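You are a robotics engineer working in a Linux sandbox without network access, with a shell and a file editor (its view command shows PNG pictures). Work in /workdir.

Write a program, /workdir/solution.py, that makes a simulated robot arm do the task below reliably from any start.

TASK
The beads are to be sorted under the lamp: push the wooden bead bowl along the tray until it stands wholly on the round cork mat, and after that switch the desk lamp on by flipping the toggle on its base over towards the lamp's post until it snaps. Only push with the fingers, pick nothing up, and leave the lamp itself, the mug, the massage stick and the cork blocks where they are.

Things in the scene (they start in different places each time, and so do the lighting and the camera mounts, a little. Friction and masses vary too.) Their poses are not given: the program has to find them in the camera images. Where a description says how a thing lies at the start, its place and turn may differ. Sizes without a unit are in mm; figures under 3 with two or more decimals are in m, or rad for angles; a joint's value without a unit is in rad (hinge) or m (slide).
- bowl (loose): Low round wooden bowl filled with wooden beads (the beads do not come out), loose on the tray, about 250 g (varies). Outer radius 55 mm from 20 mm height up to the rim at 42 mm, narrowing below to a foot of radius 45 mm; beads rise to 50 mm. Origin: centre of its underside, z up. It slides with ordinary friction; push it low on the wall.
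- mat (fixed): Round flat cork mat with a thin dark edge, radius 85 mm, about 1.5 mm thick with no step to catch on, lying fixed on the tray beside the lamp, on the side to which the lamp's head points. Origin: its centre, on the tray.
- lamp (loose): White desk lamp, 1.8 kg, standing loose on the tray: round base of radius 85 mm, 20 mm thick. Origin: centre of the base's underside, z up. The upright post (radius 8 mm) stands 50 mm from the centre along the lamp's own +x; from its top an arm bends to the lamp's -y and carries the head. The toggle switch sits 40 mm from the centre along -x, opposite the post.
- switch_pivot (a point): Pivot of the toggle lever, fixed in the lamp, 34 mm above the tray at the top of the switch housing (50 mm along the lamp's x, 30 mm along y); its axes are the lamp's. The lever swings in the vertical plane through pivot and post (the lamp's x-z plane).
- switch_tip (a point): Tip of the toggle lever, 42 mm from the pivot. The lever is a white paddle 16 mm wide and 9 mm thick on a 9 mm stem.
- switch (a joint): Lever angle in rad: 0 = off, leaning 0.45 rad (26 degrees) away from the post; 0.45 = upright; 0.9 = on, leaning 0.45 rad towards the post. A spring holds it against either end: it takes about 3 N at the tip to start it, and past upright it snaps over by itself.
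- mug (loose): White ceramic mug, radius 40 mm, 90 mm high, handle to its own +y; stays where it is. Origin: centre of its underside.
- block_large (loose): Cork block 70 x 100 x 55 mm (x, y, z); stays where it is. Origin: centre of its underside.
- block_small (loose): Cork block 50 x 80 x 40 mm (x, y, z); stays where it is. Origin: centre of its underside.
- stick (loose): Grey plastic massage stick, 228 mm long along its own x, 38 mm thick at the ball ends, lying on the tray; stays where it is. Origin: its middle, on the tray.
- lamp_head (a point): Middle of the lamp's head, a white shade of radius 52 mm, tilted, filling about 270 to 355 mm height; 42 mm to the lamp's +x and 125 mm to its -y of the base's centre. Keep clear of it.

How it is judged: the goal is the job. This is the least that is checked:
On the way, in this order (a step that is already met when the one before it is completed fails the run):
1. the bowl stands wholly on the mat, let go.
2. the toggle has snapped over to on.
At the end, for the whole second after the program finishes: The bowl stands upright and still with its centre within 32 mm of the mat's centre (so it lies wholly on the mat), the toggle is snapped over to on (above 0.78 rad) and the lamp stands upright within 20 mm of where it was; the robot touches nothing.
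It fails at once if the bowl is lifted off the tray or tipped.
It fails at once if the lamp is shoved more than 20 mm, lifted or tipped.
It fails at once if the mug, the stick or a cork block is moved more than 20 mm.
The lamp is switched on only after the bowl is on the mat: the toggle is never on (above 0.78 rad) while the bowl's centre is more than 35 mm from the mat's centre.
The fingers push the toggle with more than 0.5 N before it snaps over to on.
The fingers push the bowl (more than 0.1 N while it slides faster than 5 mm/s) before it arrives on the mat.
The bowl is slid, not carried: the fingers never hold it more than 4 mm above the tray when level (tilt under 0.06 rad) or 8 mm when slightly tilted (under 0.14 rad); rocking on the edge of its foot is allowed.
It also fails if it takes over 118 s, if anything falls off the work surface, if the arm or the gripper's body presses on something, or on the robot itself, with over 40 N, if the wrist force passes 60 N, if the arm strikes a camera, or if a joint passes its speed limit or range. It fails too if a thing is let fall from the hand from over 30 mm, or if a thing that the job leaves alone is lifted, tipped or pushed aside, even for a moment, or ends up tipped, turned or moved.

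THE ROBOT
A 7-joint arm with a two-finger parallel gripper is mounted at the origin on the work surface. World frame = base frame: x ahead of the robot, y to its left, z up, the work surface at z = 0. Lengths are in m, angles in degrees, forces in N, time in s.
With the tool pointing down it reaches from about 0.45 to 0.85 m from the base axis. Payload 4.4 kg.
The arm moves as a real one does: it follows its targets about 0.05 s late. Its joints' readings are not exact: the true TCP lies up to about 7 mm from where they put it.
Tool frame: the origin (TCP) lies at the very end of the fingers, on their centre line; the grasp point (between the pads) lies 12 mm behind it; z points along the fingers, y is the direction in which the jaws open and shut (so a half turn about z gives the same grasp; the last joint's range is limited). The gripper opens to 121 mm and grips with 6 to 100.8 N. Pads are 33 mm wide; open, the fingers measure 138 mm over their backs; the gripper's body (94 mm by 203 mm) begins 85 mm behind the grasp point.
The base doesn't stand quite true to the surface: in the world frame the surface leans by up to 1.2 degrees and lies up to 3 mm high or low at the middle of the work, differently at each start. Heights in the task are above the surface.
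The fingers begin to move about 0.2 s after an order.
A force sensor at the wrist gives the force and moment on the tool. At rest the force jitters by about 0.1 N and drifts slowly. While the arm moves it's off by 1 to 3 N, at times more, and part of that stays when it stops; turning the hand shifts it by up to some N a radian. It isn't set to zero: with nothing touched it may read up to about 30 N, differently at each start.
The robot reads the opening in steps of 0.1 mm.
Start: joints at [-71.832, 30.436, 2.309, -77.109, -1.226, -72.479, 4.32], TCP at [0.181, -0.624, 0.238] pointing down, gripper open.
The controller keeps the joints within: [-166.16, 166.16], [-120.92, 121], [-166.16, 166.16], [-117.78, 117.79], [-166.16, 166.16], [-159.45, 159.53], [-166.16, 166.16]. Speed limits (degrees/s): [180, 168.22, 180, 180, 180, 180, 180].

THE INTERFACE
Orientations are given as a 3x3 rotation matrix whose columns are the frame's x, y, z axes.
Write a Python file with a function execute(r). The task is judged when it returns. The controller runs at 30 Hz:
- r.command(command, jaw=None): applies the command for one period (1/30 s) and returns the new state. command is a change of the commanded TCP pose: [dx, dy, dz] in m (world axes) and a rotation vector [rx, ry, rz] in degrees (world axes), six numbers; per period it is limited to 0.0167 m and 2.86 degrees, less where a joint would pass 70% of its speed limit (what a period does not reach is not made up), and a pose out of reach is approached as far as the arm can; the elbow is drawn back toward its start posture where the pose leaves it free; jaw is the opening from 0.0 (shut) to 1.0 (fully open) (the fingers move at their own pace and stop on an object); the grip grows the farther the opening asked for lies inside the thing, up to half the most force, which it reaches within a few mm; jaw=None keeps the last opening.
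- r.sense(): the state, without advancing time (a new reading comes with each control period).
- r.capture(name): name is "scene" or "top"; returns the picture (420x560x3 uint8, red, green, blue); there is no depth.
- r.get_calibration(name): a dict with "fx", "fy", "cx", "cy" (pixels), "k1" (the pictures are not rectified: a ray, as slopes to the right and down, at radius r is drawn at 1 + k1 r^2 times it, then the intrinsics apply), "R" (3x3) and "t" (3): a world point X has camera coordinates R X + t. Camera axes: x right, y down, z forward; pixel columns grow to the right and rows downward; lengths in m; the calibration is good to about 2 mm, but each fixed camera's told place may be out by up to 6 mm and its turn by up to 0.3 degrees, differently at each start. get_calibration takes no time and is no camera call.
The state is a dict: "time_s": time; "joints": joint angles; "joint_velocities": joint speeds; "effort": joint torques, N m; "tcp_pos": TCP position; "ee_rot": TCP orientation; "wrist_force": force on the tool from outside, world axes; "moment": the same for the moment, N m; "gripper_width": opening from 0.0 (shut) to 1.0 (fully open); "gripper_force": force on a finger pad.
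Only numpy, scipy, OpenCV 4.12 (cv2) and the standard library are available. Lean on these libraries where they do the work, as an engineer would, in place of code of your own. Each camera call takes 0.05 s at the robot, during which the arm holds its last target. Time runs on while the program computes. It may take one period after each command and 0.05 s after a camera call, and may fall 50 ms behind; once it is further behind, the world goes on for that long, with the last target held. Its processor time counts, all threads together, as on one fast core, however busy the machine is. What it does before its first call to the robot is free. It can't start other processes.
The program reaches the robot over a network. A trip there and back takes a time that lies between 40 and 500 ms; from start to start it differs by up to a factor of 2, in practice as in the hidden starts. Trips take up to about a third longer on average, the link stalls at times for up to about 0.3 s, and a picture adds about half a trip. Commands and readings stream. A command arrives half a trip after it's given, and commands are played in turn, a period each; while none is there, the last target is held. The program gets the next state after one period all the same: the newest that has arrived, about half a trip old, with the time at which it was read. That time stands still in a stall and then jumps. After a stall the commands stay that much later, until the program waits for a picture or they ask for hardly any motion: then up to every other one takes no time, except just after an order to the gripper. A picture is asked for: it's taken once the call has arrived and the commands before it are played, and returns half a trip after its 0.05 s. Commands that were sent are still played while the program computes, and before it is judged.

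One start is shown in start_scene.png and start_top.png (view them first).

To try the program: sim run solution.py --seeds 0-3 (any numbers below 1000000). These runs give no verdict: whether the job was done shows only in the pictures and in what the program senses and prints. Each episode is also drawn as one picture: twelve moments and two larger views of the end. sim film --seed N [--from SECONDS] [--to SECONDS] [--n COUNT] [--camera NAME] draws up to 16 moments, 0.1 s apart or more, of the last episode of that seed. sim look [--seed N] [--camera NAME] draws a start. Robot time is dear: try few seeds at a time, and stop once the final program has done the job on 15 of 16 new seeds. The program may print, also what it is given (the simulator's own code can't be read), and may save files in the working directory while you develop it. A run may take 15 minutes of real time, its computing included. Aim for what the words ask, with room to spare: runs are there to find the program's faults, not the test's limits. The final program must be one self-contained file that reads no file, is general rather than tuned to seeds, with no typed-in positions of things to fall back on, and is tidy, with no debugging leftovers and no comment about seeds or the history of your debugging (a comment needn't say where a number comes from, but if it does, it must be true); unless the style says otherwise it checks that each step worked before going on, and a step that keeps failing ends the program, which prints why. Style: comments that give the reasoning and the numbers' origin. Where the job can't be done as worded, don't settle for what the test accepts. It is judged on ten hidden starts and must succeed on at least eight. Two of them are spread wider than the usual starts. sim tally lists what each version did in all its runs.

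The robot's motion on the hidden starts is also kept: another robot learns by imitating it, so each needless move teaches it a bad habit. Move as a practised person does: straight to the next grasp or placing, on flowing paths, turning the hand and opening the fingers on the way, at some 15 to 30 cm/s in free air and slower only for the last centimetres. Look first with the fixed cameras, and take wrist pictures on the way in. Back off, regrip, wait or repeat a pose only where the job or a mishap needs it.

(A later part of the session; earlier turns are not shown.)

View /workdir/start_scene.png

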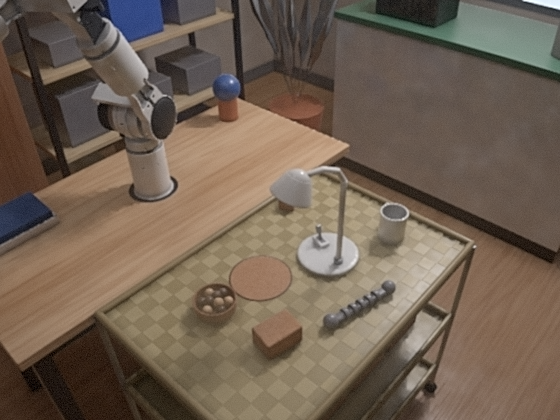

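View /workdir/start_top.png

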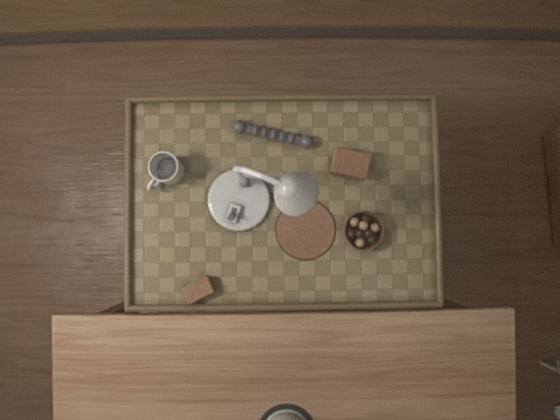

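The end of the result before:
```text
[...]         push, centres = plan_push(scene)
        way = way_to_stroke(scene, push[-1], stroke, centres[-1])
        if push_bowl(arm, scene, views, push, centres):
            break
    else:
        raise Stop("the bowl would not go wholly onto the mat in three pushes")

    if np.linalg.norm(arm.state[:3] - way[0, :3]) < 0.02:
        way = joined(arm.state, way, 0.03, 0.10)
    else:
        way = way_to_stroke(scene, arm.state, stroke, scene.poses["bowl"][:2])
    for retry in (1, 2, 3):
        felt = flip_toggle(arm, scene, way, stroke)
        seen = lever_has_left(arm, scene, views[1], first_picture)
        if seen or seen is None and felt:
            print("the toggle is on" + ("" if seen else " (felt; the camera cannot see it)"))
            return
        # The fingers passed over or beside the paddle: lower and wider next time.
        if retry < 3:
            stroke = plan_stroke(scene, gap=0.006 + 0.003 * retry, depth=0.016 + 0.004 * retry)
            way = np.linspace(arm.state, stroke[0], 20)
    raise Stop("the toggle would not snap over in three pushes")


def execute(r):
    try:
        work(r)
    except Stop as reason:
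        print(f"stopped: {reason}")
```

View /workdir/pics/film_49_59.png

```bash
cd /workdir; sed -n 280,715p solution.py; python3 dev/an.py 59
```

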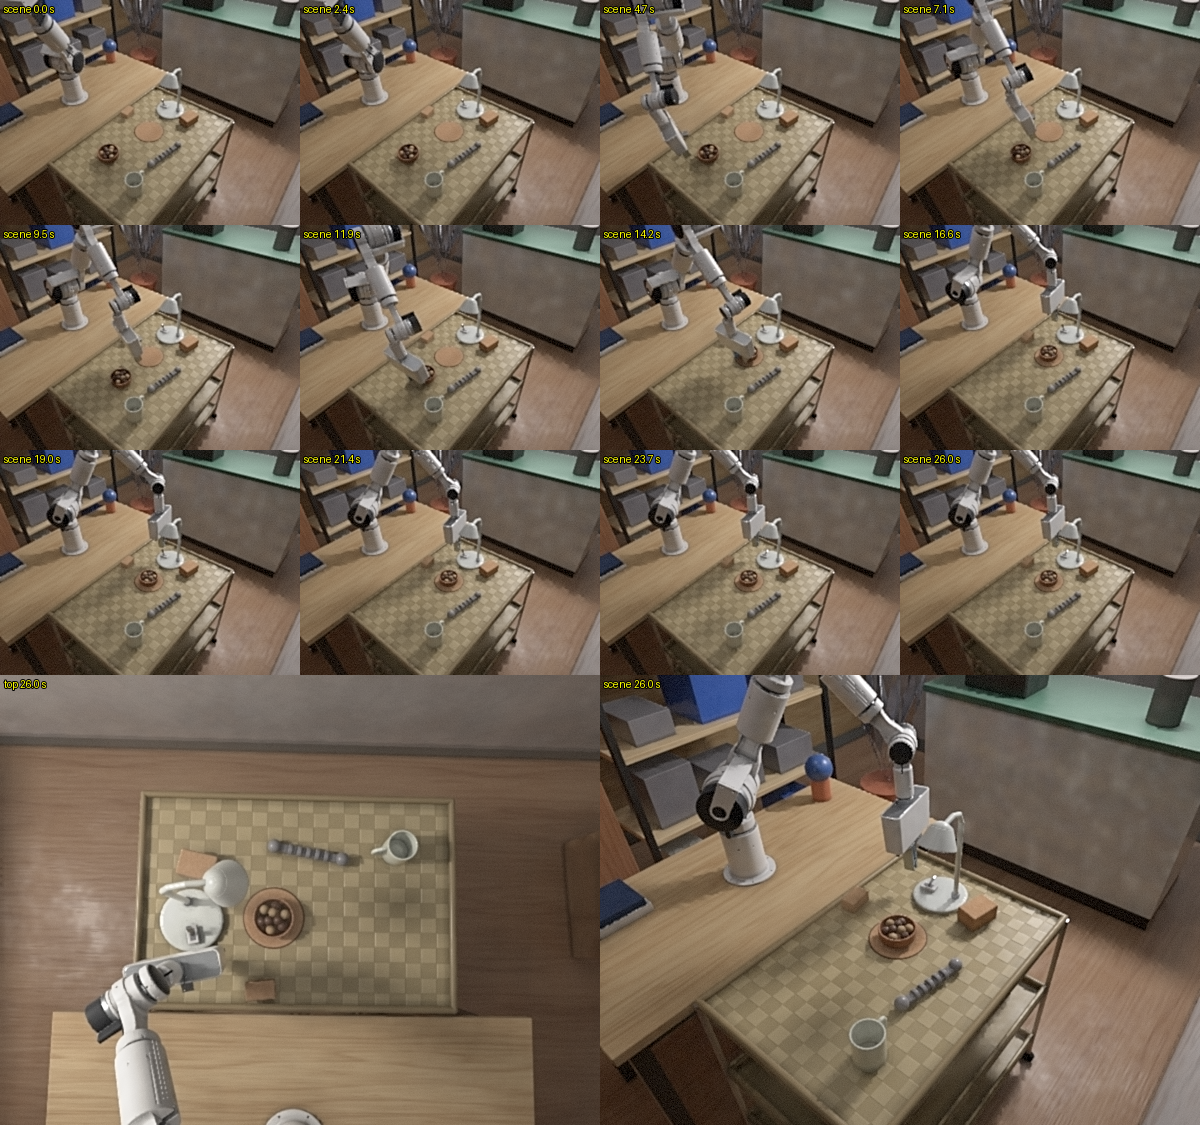

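```text
        fall = profile[:, :-6] - profile[:, 6:]     # over 1.5 pixels
        strength = np.linalg.norm(fall * (2, 2, 1), axis=2) if mix is None else fall @ mix
        at = offsets[3:-3]
        peak = (strength * np.exp(-0.5 * (at / reach) ** 2 * 0.5)).argmax(axis=1)
        weight = np.clip(strength[np.arange(len(peak)), peak] / 0.2, 0, 1)
        weight *= (peak > 0) & (peak < len(at) - 1) & (lookup(clear, pixel) > 0.9)
        found.append((points, normal, pixel + at[peak, None] * normal, weight))
    return [np.concatenate(part) for part in zip(*found)]


def edge_errors(view, pose, edges, camera=None):
    """Pixel errors of the edges, tempered so that a false edge pulls little."""
    points, normal, target, weight = edges
    error = ((view.project(place(pose, points), camera) - target) * normal).sum(axis=1)
    return weight * error / (1 + (error / 0.7) ** 2) ** 0.25


def adjust(scene, views, names, reaches, errors):
    """Fits the things, the tray's lean and height and both cameras' pose errors to the
    edges in both pictures. `errors` holds the last three, and is returned updated."""
    # Standard deviations: about half of the limits that the task states.
    spread = np.r_[0.010, 0.010, 0.002, np.tile([0.002] * 3 + [0.003] * 3, 2)]
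    middle = np.r_[scene.poses["tray"][:2], 0]

    def frames(e):
        turn = Rotation.from_rotvec([(e[0], e[1], 0), e[3:6], e[9:12]]).as_matrix()
        shift = middle - turn[0] @ middle + (0, 0, e[2])
        cameras = [(d @ v.cal["R"] @ turn[0], d @ (v.cal["R"] @ shift + v.cal["t"]) + move)
                   for v, d, move in zip(views, turn[1:], (e[6:9], e[12:15]))]
        return turn[0], shift, cameras

    for reach in reaches:
        start = np.array([scene.poses[name] for name in names])
        edges = [[find_edges(view, scene, name, reach) for name in names] for view in views]
        owners = [np.concatenate([np.full(len(e[0]), i) for i, e in enumerate(per_view)])
                  for per_view in edges]
        edges = [[np.concatenate(part) for part in zip(*per_view)] for per_view in edges]

        def residuals(x):
            change, now = x[15:].reshape(-1, 3), errors + x[:15]
            parts = [edge_errors(view, (start + change)[owner], e, camera)
                     for view, owner, e, camera in zip(views, owners, edges, frames(now)[2])]
            # A round thing's yaw does not show; the last term holds it.
            return np.concatenate(parts + [now / spread, 3 * change[:, 2]])

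        x = least_squares(residuals, np.zeros(15 + start.size), max_nfev=3).x
        errors = errors + x[:15]
        scene.poses.update(zip(names, start + x[15:].reshape(-1, 3)))
        scene.lean, scene.shift, cameras = frames(errors)
        for view, camera in zip(views, cameras):
            view.pose = camera
    return errors


def find_tray(scene, top):
    """The tray stands square to the robot. Going outwards from the middle of the work, it
    ends at the first line that is red nearly all along: the floor or the table's edge."""
    height = RIM_HEIGHT - RIM_WIDTH / 2     # the rim is a tube, widest at its axis
    colour = lookup(top.colour, top.project(grid(height)))
    redness = np.maximum(colour @ RED - 0.02, colour @ (RED + BLUE / 2))
    ends = []
    for along, lines in ((GRID_X, redness[:, MIDDLE[1]]), (GRID_Y, redness[MIDDLE[0]].T)):
        beyond = along[np.percentile(lines, 25, axis=1) > 0.045]
        low, high = beyond[beyond < along.mean()], beyond[beyond > along.mean()]
        if len(low) == 0 or len(high) == 0:
            raise Stop("the tray's edges are not to be seen")
        ends.append((low.max() + CELL / 2, high.min() - CELL / 2))
    scene.poses["tray"] = np.r_[np.mean(ends, axis=1), 0]
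    scene.tray_half = np.diff(ends)[:, 0] / 2
    floor = (*scene.poses["tray"], *scene.tray_half, 0)
    return plan_distance(floor, GRID_X[:, None], GRID_Y[None, :]) < 0


def find_bowl(scene, views, on_tray, clear=None):
    """Beads are dark and reddish, unlike shadows (not red) and cork (not dark)."""
    lamp = prisms_at(scene.poses["lamp"], SOLIDS["lamp"])
    shown = [np.where(clear[v] if clear else 1, v.cork * v.dark ** 0.5, 0.5) for v in views]
    beads = np.mean([v.evidence(s, 0.042, lamp) for v, s in zip(views, shown)], axis=0)
    return best_match("bowl", beads, on_tray, SOLIDS["bowl"][0])


def find_block(name, scene, views, on_tray):
    """A block may stand on the mat, cork on cork. So colour only proposes places, and
    the edges of the top face in both pictures decide between them."""
    solid, known = SOLIDS[name][0], scene.prisms()
    mat = prisms_at(scene.poses["mat"], [(0, 0, 0, 0, MAT_RADIUS + 0.003, 0, 0.001)])
    # A picture says nothing where the place is hidden or has the mat behind it.
    shown = [np.where(v.clear_of(mat, 0) > 0, v.cork, np.nan) for v in views]
    cork = np.fmin(*(v.evidence(c, solid[6], known, hidden=np.nan) for v, c in zip(views, shown)))
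    cork = np.nan_to_num(cork, nan=0.3)
    free = solid_distance(known, grid(0.015).astype(np.float32)) > 0
    cork = np.where(on_tray & free, cork, -1)
    yaws = np.radians(np.arange(0, 180, 7.5))
    fill = np.array([match(cork, solid, yaw, surround=0) for yaw in yaws])
    if fill.max() < 0.2:
        raise Stop(f"the {name} is not to be seen on the tray")
    best = np.argpartition(-fill.ravel(), 15000)[:15000]
    k, i, j = np.unravel_index(best[fill.ravel()[best] > max(0.15, fill.max() - 0.8)], fill.shape)
    poses = stack(GRID_X[i], GRID_Y[j], yaws[k])
    points, outward, _ = top_edges(solid, 4)
    inner, outer = (place(poses[:, None], points + s * outward) for s in (-0.004, 0.004))
    score = fill[k, i, j].astype(float)
    for view in views:
        inside, outside = view.project(inner), view.project(outer)
        face = lookup(view.colour, inside)
        step = face - lookup(view.colour, outside)
        edge = np.clip(np.linalg.norm(step * (2, 2, 1), axis=2) / 0.25, 0, 1)
        # The top face is evenly lit, the same in both pictures; side faces are darker.
        if view is views[0]:
            light = np.median(face[..., 2], axis=1, keepdims=True)
        edge -= np.clip((np.abs(face[..., 2] - light) - 0.15) / 0.25, 0, 1)
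        clear = lookup(view.clear_of(known, solid[6]), outside) > 0.9
        score += np.where(clear, edge, 0.3).mean(axis=1)
    return poses[score.argmax()]


def survey(views):
    """Finds every thing roughly by its colour and shape, then precisely by its edges."""
    scene, top = Scene(), views[0]
    poses = scene.poses
    on_tray = find_tray(scene, top)

    def both(channel, height):
        known = scene.prisms(without=["tray"])
        return np.mean([v.evidence(getattr(v, channel), height, known) for v in views], axis=0)

    poses["lamp"] = best_match("lamp", top.evidence(top.white, 0.020), on_tray, SOLIDS["lamp"][0])
    overhang = np.vstack([np.linspace(LAMP_TUBES[1, 0], LAMP_TUBES[2, 1], 12),
                          ring(0.035, 0.31, 12)[0] + (*SOLIDS["lamp"][-1][:2], 0)])
    poses["lamp"][2] = best_yaw(poses["lamp"], overhang, top)
    poses["bowl"] = find_bowl(scene, views, on_tray)
    poses["mat"] = best_match("mat", both("cork", 0.0), on_tray, (0, 0, 0, 0, MAT_RADIUS))
    poses["mug"] = best_match("mug", both("white", 0.090), on_tray, SOLIDS["mug"][0])
    names = ["lamp", "bowl", "mat", "mug"]
    errors = adjust(scene, views, names, (5, 3, 2), np.zeros(15))

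    handle = stack(0.0, np.linspace(0.050, 0.068, 5), 0.072)
    poses["mug"][2] = best_yaw(poses["mug"], handle, top, scene.prisms(without=["mug"]))
    grey = top.evidence(top.white, 0.019, scene.prisms())
    poses["stick"] = best_match("stick", grey, on_tray, SOLIDS["stick"][0],
                                np.radians(np.arange(0, 180, 5.0)))
    for name in ("block_large", "block_small"):
        poses[name] = find_block(name, scene, views, on_tray)
        names.append(name)
    adjust(scene, views, names, (2, 1.25), errors)
    find_tray(scene, top)       # again, with the corrected camera
    return scene


# ---------------------------------------------------------------- the robot's shape

# A hand state is (x, y, z of the TCP, yaw of the tool's x, lean x, lean y, finger gap).
# The lean is the angle by which the wrist tips from the upright towards x and y.
YAW, LEAN, GAP = 3, slice(4, 6), 6
FULL_GAP = 0.121
PAD_HALF = 0.0165
DOWN = np.diag([1.0, -1.0, -1.0])

# Links, fitted to logged joint angles and TCP poses.
SHOULDER_HEIGHT, UPPER_ARM, FOREARM, HAND_LENGTH = 0.287, 0.521, 0.400, 0.376
FOREARM_ASIDE, WRIST_ASIDE = 0.0124, 0.0504

# The robot as spheres. Sizes that the task does not give were measured in the pictures.
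FINGER_SPHERES = np.array([(x, side, -z, 0.003 + 0.04 * z)      # y is the side, +1 or -1
                           for side in (-1, 1) for z in (0.003, 0.02, 0.045, 0.075, 0.095)
                           for x in (-0.0135, 0, 0.0135)])
BODY_SPHERES = np.array([(x, y, -z, 0.012) for x in (-0.02, 0.02) for z in (0.112, 0.165, 0.22)
                         for y in np.linspace(-0.092, 0.092, 7)]
                        + [(-0.045, 0, -0.12, 0.025)]                   # camera bracket
                        + [(0, 0, -z, 0.03) for z in (0.255, 0.29, 0.325)])     # neck
MOTOR_STATIONS = np.array([0.01, 0.04, 0.07, 0.10])     # along joint 6's axis
FOREARM_STATIONS = np.array([0.05, 0.11, 0.17, 0.23, 0.29])
COUNTS = [len(FINGER_SPHERES), len(BODY_SPHERES), len(MOTOR_STATIONS), len(FOREARM_STATIONS)]
RADII = np.r_[FINGER_SPHERES[:, 3], BODY_SPHERES[:, 3], np.repeat([0.05, 0.055], COUNTS[2:])]
# Cameras and arm disagree by about 10 mm. Motor and forearm need more, as the
# controller lets the elbow stray from the upright plane that the model assumes.
MARGINS = np.repeat([0.016, 0.025, 0.035, 0.035], COUNTS)


def axes(states):
    """Tool orientation matrices of hand states."""
    flat = states.reshape(-1, 7)
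    turn = (Rotation.from_rotvec(stack(-flat[:, 5], flat[:, 4], 0.0))
            * Rotation.from_rotvec(stack(0.0, 0.0, flat[:, YAW])))
    return (turn.as_matrix() @ DOWN).reshape(states.shape[:-1] + (3, 3))


def heading_vector(angle):
    return stack(np.cos(angle), np.sin(angle))


def leaning(heading, ahead, left):
    """The lean (x, y) made of parts along a heading and to its left."""
    return place(stack(0.0, 0.0, heading), stack(ahead, left, 0.0))[..., :2]


def posture(states):
    """Sphere centres of hand states, and how far (rad) four joints are past their comfort."""
    tool, tcp = axes(states), states[..., :3]
    local = np.vstack([FINGER_SPHERES, BODY_SPHERES])[:, :3] * np.ones(states.shape[:-1] + (1, 1))
    local[..., :COUNTS[0], 1] *= states[..., None, GAP] / 2 + FINGER_SPHERES[:, 3]
    hand = tcp[..., None, :] + local @ np.swapaxes(tool, -1, -2)

    # The controller keeps joint 3 near zero, so the arm bends in an upright plane. The
    # forearm ends beside the hand's axis, in a direction found by a few substitutions.
    wrist = tcp - HAND_LENGTH * tool[..., 2]
    motor = unit(np.cross((0, 0, 1), wrist))
    for _ in range(3):
        end = wrist + WRIST_ASIDE * motor
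        out, up = np.hypot(end[..., 0], end[..., 1]), end[..., 2] - SHOULDER_HEIGHT
        bearing = np.arctan2(end[..., 1], end[..., 0]) - FOREARM_ASIDE / out
        cosine = (out ** 2 + up ** 2 - UPPER_ARM ** 2 - FOREARM ** 2) / (2 * UPPER_ARM * FOREARM)
        bend = np.arccos(np.clip(cosine, -1, 1))
        slope = np.arctan2(up, out) - np.arctan2(UPPER_ARM * np.sin(bend),
                                                 FOREARM + UPPER_ARM * np.cos(bend))
        forearm = stack(np.cos(slope) * np.cos(bearing), np.cos(slope) * np.sin(bearing),
                        np.sin(slope))
        motor = unit(np.cross(forearm, tool[..., 2]))
    centres = np.concatenate(
        [hand, wrist[..., None, :] + MOTOR_STATIONS[:, None] * motor[..., None, :],
         end[..., None, :] - FOREARM_STATIONS[:, None] * forearm[..., None, :]], axis=-2)
    strain = stack(bend - np.radians(112),      # joint 4 ends at 117.8 degrees
                   cosine - np.cos(np.radians(25)),     # arm stretched out
                   np.radians(25) - np.arccos((forearm * tool[..., 2]).sum(axis=-1)),  # wrist too
                   np.abs(bearing - states[..., YAW]) - np.radians(150))    # joint 7 ends at 166
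    return centres, strain


def clearances(states, prisms):
    """Along paths: each sphere's room to the things and the tray, and the joints' strain."""
    centres, strain = posture(states)
    # A quarter turn of the hand to the left was measured to take joint 3 along by 20 degrees,
    # which costs joint 4 about 4 degrees. Joint 3 returns as the hand slows down.
    turned = np.maximum(states[..., YAW] - states[..., :1, YAW], 0)
    strain[..., 0] += 0.04 * turned * ramp(np.linspace(1, 0, turned.shape[-1]), -0.1, 0.3)
    room = np.minimum(solid_distance(prisms, centres.astype(np.float32)), centres[..., 2])
    return room - RADII, np.maximum(strain, 0)


def crowding(states, prisms, weight=1.0):
    """Residuals (m) for a batch of paths: margins not kept, and joints strained."""
    room, strain = clearances(states, prisms)
    short = np.maximum(MARGINS - room, 0)
    worst = stack(*(part.max(axis=-1) for part in np.split(short, np.cumsum(COUNTS)[:-1], -1)))
    return (weight * np.concatenate([worst, 0.1 * short, 0.3 * strain], -1)).reshape(len(states), -1)


def passable(states, prisms):
    """A path may use up 60% of the margins and 3 degrees of the joints' reserve."""
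    room, strain = clearances(states, prisms)
    return (room > 0.4 * MARGINS).all() and strain.max() < np.radians(3)


def optimise(residuals, start, scale, low=-np.inf, high=np.inf):
    """Least squares for a function that takes a whole batch of parameter vectors."""
    def at(z):
        return residuals(start + z[None] * scale)[0]

    def jacobian(z):
        values = residuals(start + (z + 0.002 * np.eye(len(z) + 1, len(z))) * scale)
        return (values[:-1] - values[-1]).T / 0.002

    fit = least_squares(at, np.zeros(len(start)), jacobian, ftol=0.01, max_nfev=25,
                        bounds=((low - start) / scale, (high - start) / scale))
    return start + fit.x * scale, fit.cost


def bezier(controls, u):
    n = controls.shape[-2] - 1
    k = np.arange(n + 1)
    return (comb(n, k) * u[:, None] ** k * (1 - u[:, None]) ** (n - k)) @ controls


def ramp(u, begin, end):
    u = np.clip((u - begin) / (end - begin), 0, 1)
    return u * u * (3 - 2 * u)


def arc_length(points):
    steps = np.linalg.norm(np.diff(points, axis=-2), axis=-1)
    return np.cumsum(np.concatenate([0 * steps[..., :1], steps], axis=-1), axis=-1)


# ---------------------------------------------------------------- planning

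ON_MAT = 0.032          # the task's bound between the centres; the foot is then 8 mm inside
BOWL_MARGIN = 0.020     # room wanted between the bowl and other things
RUN_UP = 0.018          # the fingers come down, and go up again, this far behind the bowl


def plan_transit(a, b, leave, arrive, prisms):
    """A flowing path through free air between two hand states. It starts and ends roughly
    along the given vectors, and bends and leans where the things are in the way."""
    def path(x, u):
        ends = np.ones((len(x), 1, 1))
        controls = np.concatenate([ends * a[:3], x[:, :12].reshape(-1, 4, 3), ends * b[:3]], 1)
        states = a + (b - a) * (0.5 * u + 0.5 * ramp(u, 0, 1))[:, None] * ends
        states[..., :3] = bezier(controls, u)
        states[..., YAW:GAP] += bezier(np.pad(x[:, 12:].reshape(-1, 2, 3), ((0, 0), (1, 1), (0, 0))), u)
        states[..., GAP] = a[GAP] + (b[GAP] - a[GAP]) * ramp(u, 0.2, 0.7)
        return states

    first, last = a[:3] + leave, b[:3] - arrive
    plain = np.r_[np.linspace(first, last, 4).ravel(), np.zeros(6)]
    weights = np.r_[[0.10] * 3, [0.07] * 6, [0.10] * 3, [0.005, 0.02, 0.02] * 2]

    def residuals(x):
        states = path(x, np.linspace(0.05, 0.95, 19))
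        # Samples far apart count more, or hurrying through a narrow place would seem to help.
        spacing = np.gradient(arc_length(states[..., :3]), axis=1)[..., None]
        return np.hstack([crowding(states, prisms, np.sqrt(0.3 + spacing / 0.02)),
                          weights * (x - plain)])

    # Start from the direct way. If that has to bend much, a higher one may do better. The rest
    # are for a hand that is caught behind the shade: they first draw it back to the start's side.
    back = 0.2 * unit((a - b)[:3] * (0, 1, 0))
    none, high, near = np.array([(0, 0, 0), (-0.04, 0, 0.12), (-0.15, 0, 0.10)])
    ways = []
    for k, bow in enumerate([(none, none, none), (none, high, high), (back / 2, back + near, near),
                             (back, back + 2 * near, 2 * near), (back, back + 4 * high, 4 * high)]):
        x, cost = optimise(residuals, plain + np.r_[np.ravel(bow), np.zeros(9)],
                           np.r_[[0.05] * 12, [0.3] * 6])
        states = path(x[None], np.linspace(0, 1, 101))[0]
        if passable(states[3:-3], prisms):
            ways.append((cost, k, states))
        if ways and (k > 0 or np.abs(x - plain)[:12].max() < 0.08):
            return min(ways)[2]
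    raise Stop("the hand has no free way between the things")


def seat(states):
    """From the TCP to the centre of a bowl that touches both fingers' leading edges, which
    are on the tool's -x side. Returns it with the height of those edges' ends over the TCP."""
    tool = axes(states)
    edge, chord = -PAD_HALF * tool[..., 0], states[..., GAP, None] * tool[..., :2, 1]
    ahead = unit(stack(chord[..., 1], -chord[..., 0]))
    depth = np.sqrt(BOWL_RADIUS ** 2 - (chord ** 2).sum(axis=-1) / 4)
    # Fingers that lean over the bowl meet it at the rim, some 14 mm above their ends.
    depth += 0.014 * np.maximum(-(tool[..., :2, 2] * ahead).sum(axis=-1), 0)
    return edge[..., :2] + depth[..., None] * ahead, edge[..., 2]


def bowl_room(centres, prisms):
    return np.min([plan_distance(p, centres[..., 0], centres[..., 1])
                   for p in prisms if p[6] < 0.05], axis=0) - BOWL_RADIUS


def plan_push(scene):
    """Hand states that push the bowl onto the mat, and the bowl's places on the way.

    Left to itself the push is straight and ends on the mat's centre, with the hand leaning
    back from the lamp's shade. Things in the way bend the path, move the goal off centre
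    and change how the hand is held."""
    bowl, mat = scene.poses["bowl"][:2], scene.poses["mat"][:2]
    prisms = scene.prisms(without=["bowl"])
    direction = np.arctan2(*(mat - bowl)[::-1]) % (2 * np.pi)
    direction -= 2 * np.pi * (direction > 1.5 * np.pi)      # keeps joint 7 on one side
    length = np.linalg.norm(mat - bowl)
    # Rows: preferred value, lowest, highest, step size, cost of straying (m per unit).
    table = np.array(
        [(0, -0.03, 0.03, 0.01, 0.15)] * 2          # goal's offset from the mat's centre
        + [(0, -0.4, 0.4, 0.1 * length, 0.02)] * 4  # offsets of the curve's control points
        # The hand's turn from the path, at the start and at the end. The bowl stays
        # seated while that is within the contacts' angle, 0.53 rad at a 56 mm gap.
        + [(0, -0.3, 0.3, 0.2, 0.02)] * 2
        + [(-0.26, -0.6, 0.25, 0.2, 0.01)] * 2      # lean ahead
        + [(0, -0.2, 0.2, 0.2, 0.02)] * 2           # lean aside: both fingers must stay low
        + [(0.056, 0.052, 0.066, 0.02, 0.1),        # gap: a wider one would wedge the bowl
           (0.028, 0.024, 0.034, 0.01, 0.5)])       # height: the wall is upright from 20 to 42 mm
    plain, low, high, scale, weights = table.T

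    def push(x, u):
        goal = mat + x[:, :2]
        controls = np.linspace(bowl, goal, 4, axis=1)
        controls[:, 1:3] += x[:, 2:6].reshape(-1, 2, 2)
        centres, tangent = bezier(controls, u), bezier(np.diff(controls, axis=1), u)
        along = place((0, 0, -direction), stack(tangent[..., 0], tangent[..., 1], 0.0))
        course = direction + np.unwrap(np.arctan2(along[..., 1], along[..., 0]))
        turn, ahead, left = (x[:, [i]] * (1 - u) + x[:, [i + 1]] * u for i in (6, 8, 10))
        states = np.zeros(course.shape + (7,))
        states[..., YAW], states[..., GAP] = course + turn - np.pi, x[:, [12]]
        states[..., LEAN] = leaning(course + turn, ahead, left)
        to_bowl, edge_height = seat(states)
        states[..., :2], states[..., 2] = centres - to_bowl, x[:, [13]] - edge_height
        before = states[:, :1].copy()
        before[..., :2] -= RUN_UP * heading_vector(course[:, :1])
        before[..., 2] += 0.004
        return np.concatenate([before, states], axis=1), centres, course

    def wanted_room(centres):   # a bowl that starts close to a thing needs some way to get clear
        return np.minimum(BOWL_MARGIN, bowl_room(bowl, prisms) + 0.2 * arc_length(centres))

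    def residuals(x):
        states, centres, course = push(x, np.linspace(0, 1, 25))
        short = np.maximum(wanted_room(centres) - bowl_room(centres, prisms), 0)
        # Room to a thing and room to the mat's edge count alike, so a narrow place is halved.
        off = np.maximum(np.linalg.norm(x[:, :2], axis=1) - (ON_MAT - BOWL_MARGIN), 0)
        sharp = np.maximum(np.abs(np.diff(course)) - np.diff(arc_length(centres)) / 0.06, 0)
        return np.hstack([crowding(states[:, np.r_[0, 1:26:3]], prisms), 0.3 * short,
                          3 * stack(short.max(axis=1), off), 0.1 * sharp,
                          0.03 * np.diff(course), weights * (x - plain)])

    plans = []
    for bow in (0, 1, -1):      # straight first; round either side if that is tight
        aside = bow * min(0.5 * length + 0.02, 0.15) * heading_vector(direction + np.pi / 2)
        x, cost = optimise(residuals, plain + np.r_[0, 0, aside, aside, np.zeros(8)],
                           scale, low, high)
        states, centres, _ = (part[0] for part in push(x[None], np.linspace(0, 1, 101)))
        room = bowl_room(centres, prisms)
        if room[5:].min() > 0.0015 and np.linalg.norm(x[:2]) < ON_MAT - 0.0015 \
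                and passable(states, prisms):
            plans.append((cost, bow, states, centres))
            if room.min() > 0.5 * BOWL_MARGIN or bow == 0 and room.argmin() > 85:
                break
    if not plans:
        raise Stop("the bowl cannot be pushed wholly onto the mat without moving another thing")
    return min(plans)[2:]


# The stroke over the toggle is measured along the lamp's x from the expected first touch:
# the lever's tip, 18.3 mm before the pivot and 72 mm high, less half the paddle's 9 mm.
TOUCH_X, TOUCH_Z = PIVOT_X - 0.0183 - 0.0045, 0.072
STROKE_START, STROKE_LIMIT = -0.022, 0.035
# The lever is upright 18 mm after the touch. From about 28 mm on, the fingers would meet it
# at its other stop and shove the lamp. Until a touch is felt, the stroke stays a little short.
STROKE_OVER, STROKE_UNFELT = 0.023, 0.021


def plan_stroke(scene, gap, depth):
    """Hand states for the toggle, and their places along the stroke. The nearly shut fingers
    push edge on, `depth` below the lever's tip, so the hand's narrow side faces the post."""
    lamp, prisms = scene.poses["lamp"], scene.prisms()

    def stroke(x, s):
        states = np.zeros((len(x), len(s), 7))
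        states[..., YAW], states[..., GAP] = lamp[2] + x[:, :1], gap
59 t0 1.8 T 23.3 room [ 16.  23.  96. 152.] q3 -2.0 18.0 q4 -113.0 q7 4.0 91.0 recal [-0.9 -0.5  0. ] pics [('s', 165), ('t', 165), ('t', 299), ('s', 459), ('s', 561), ('t', 561)]
```

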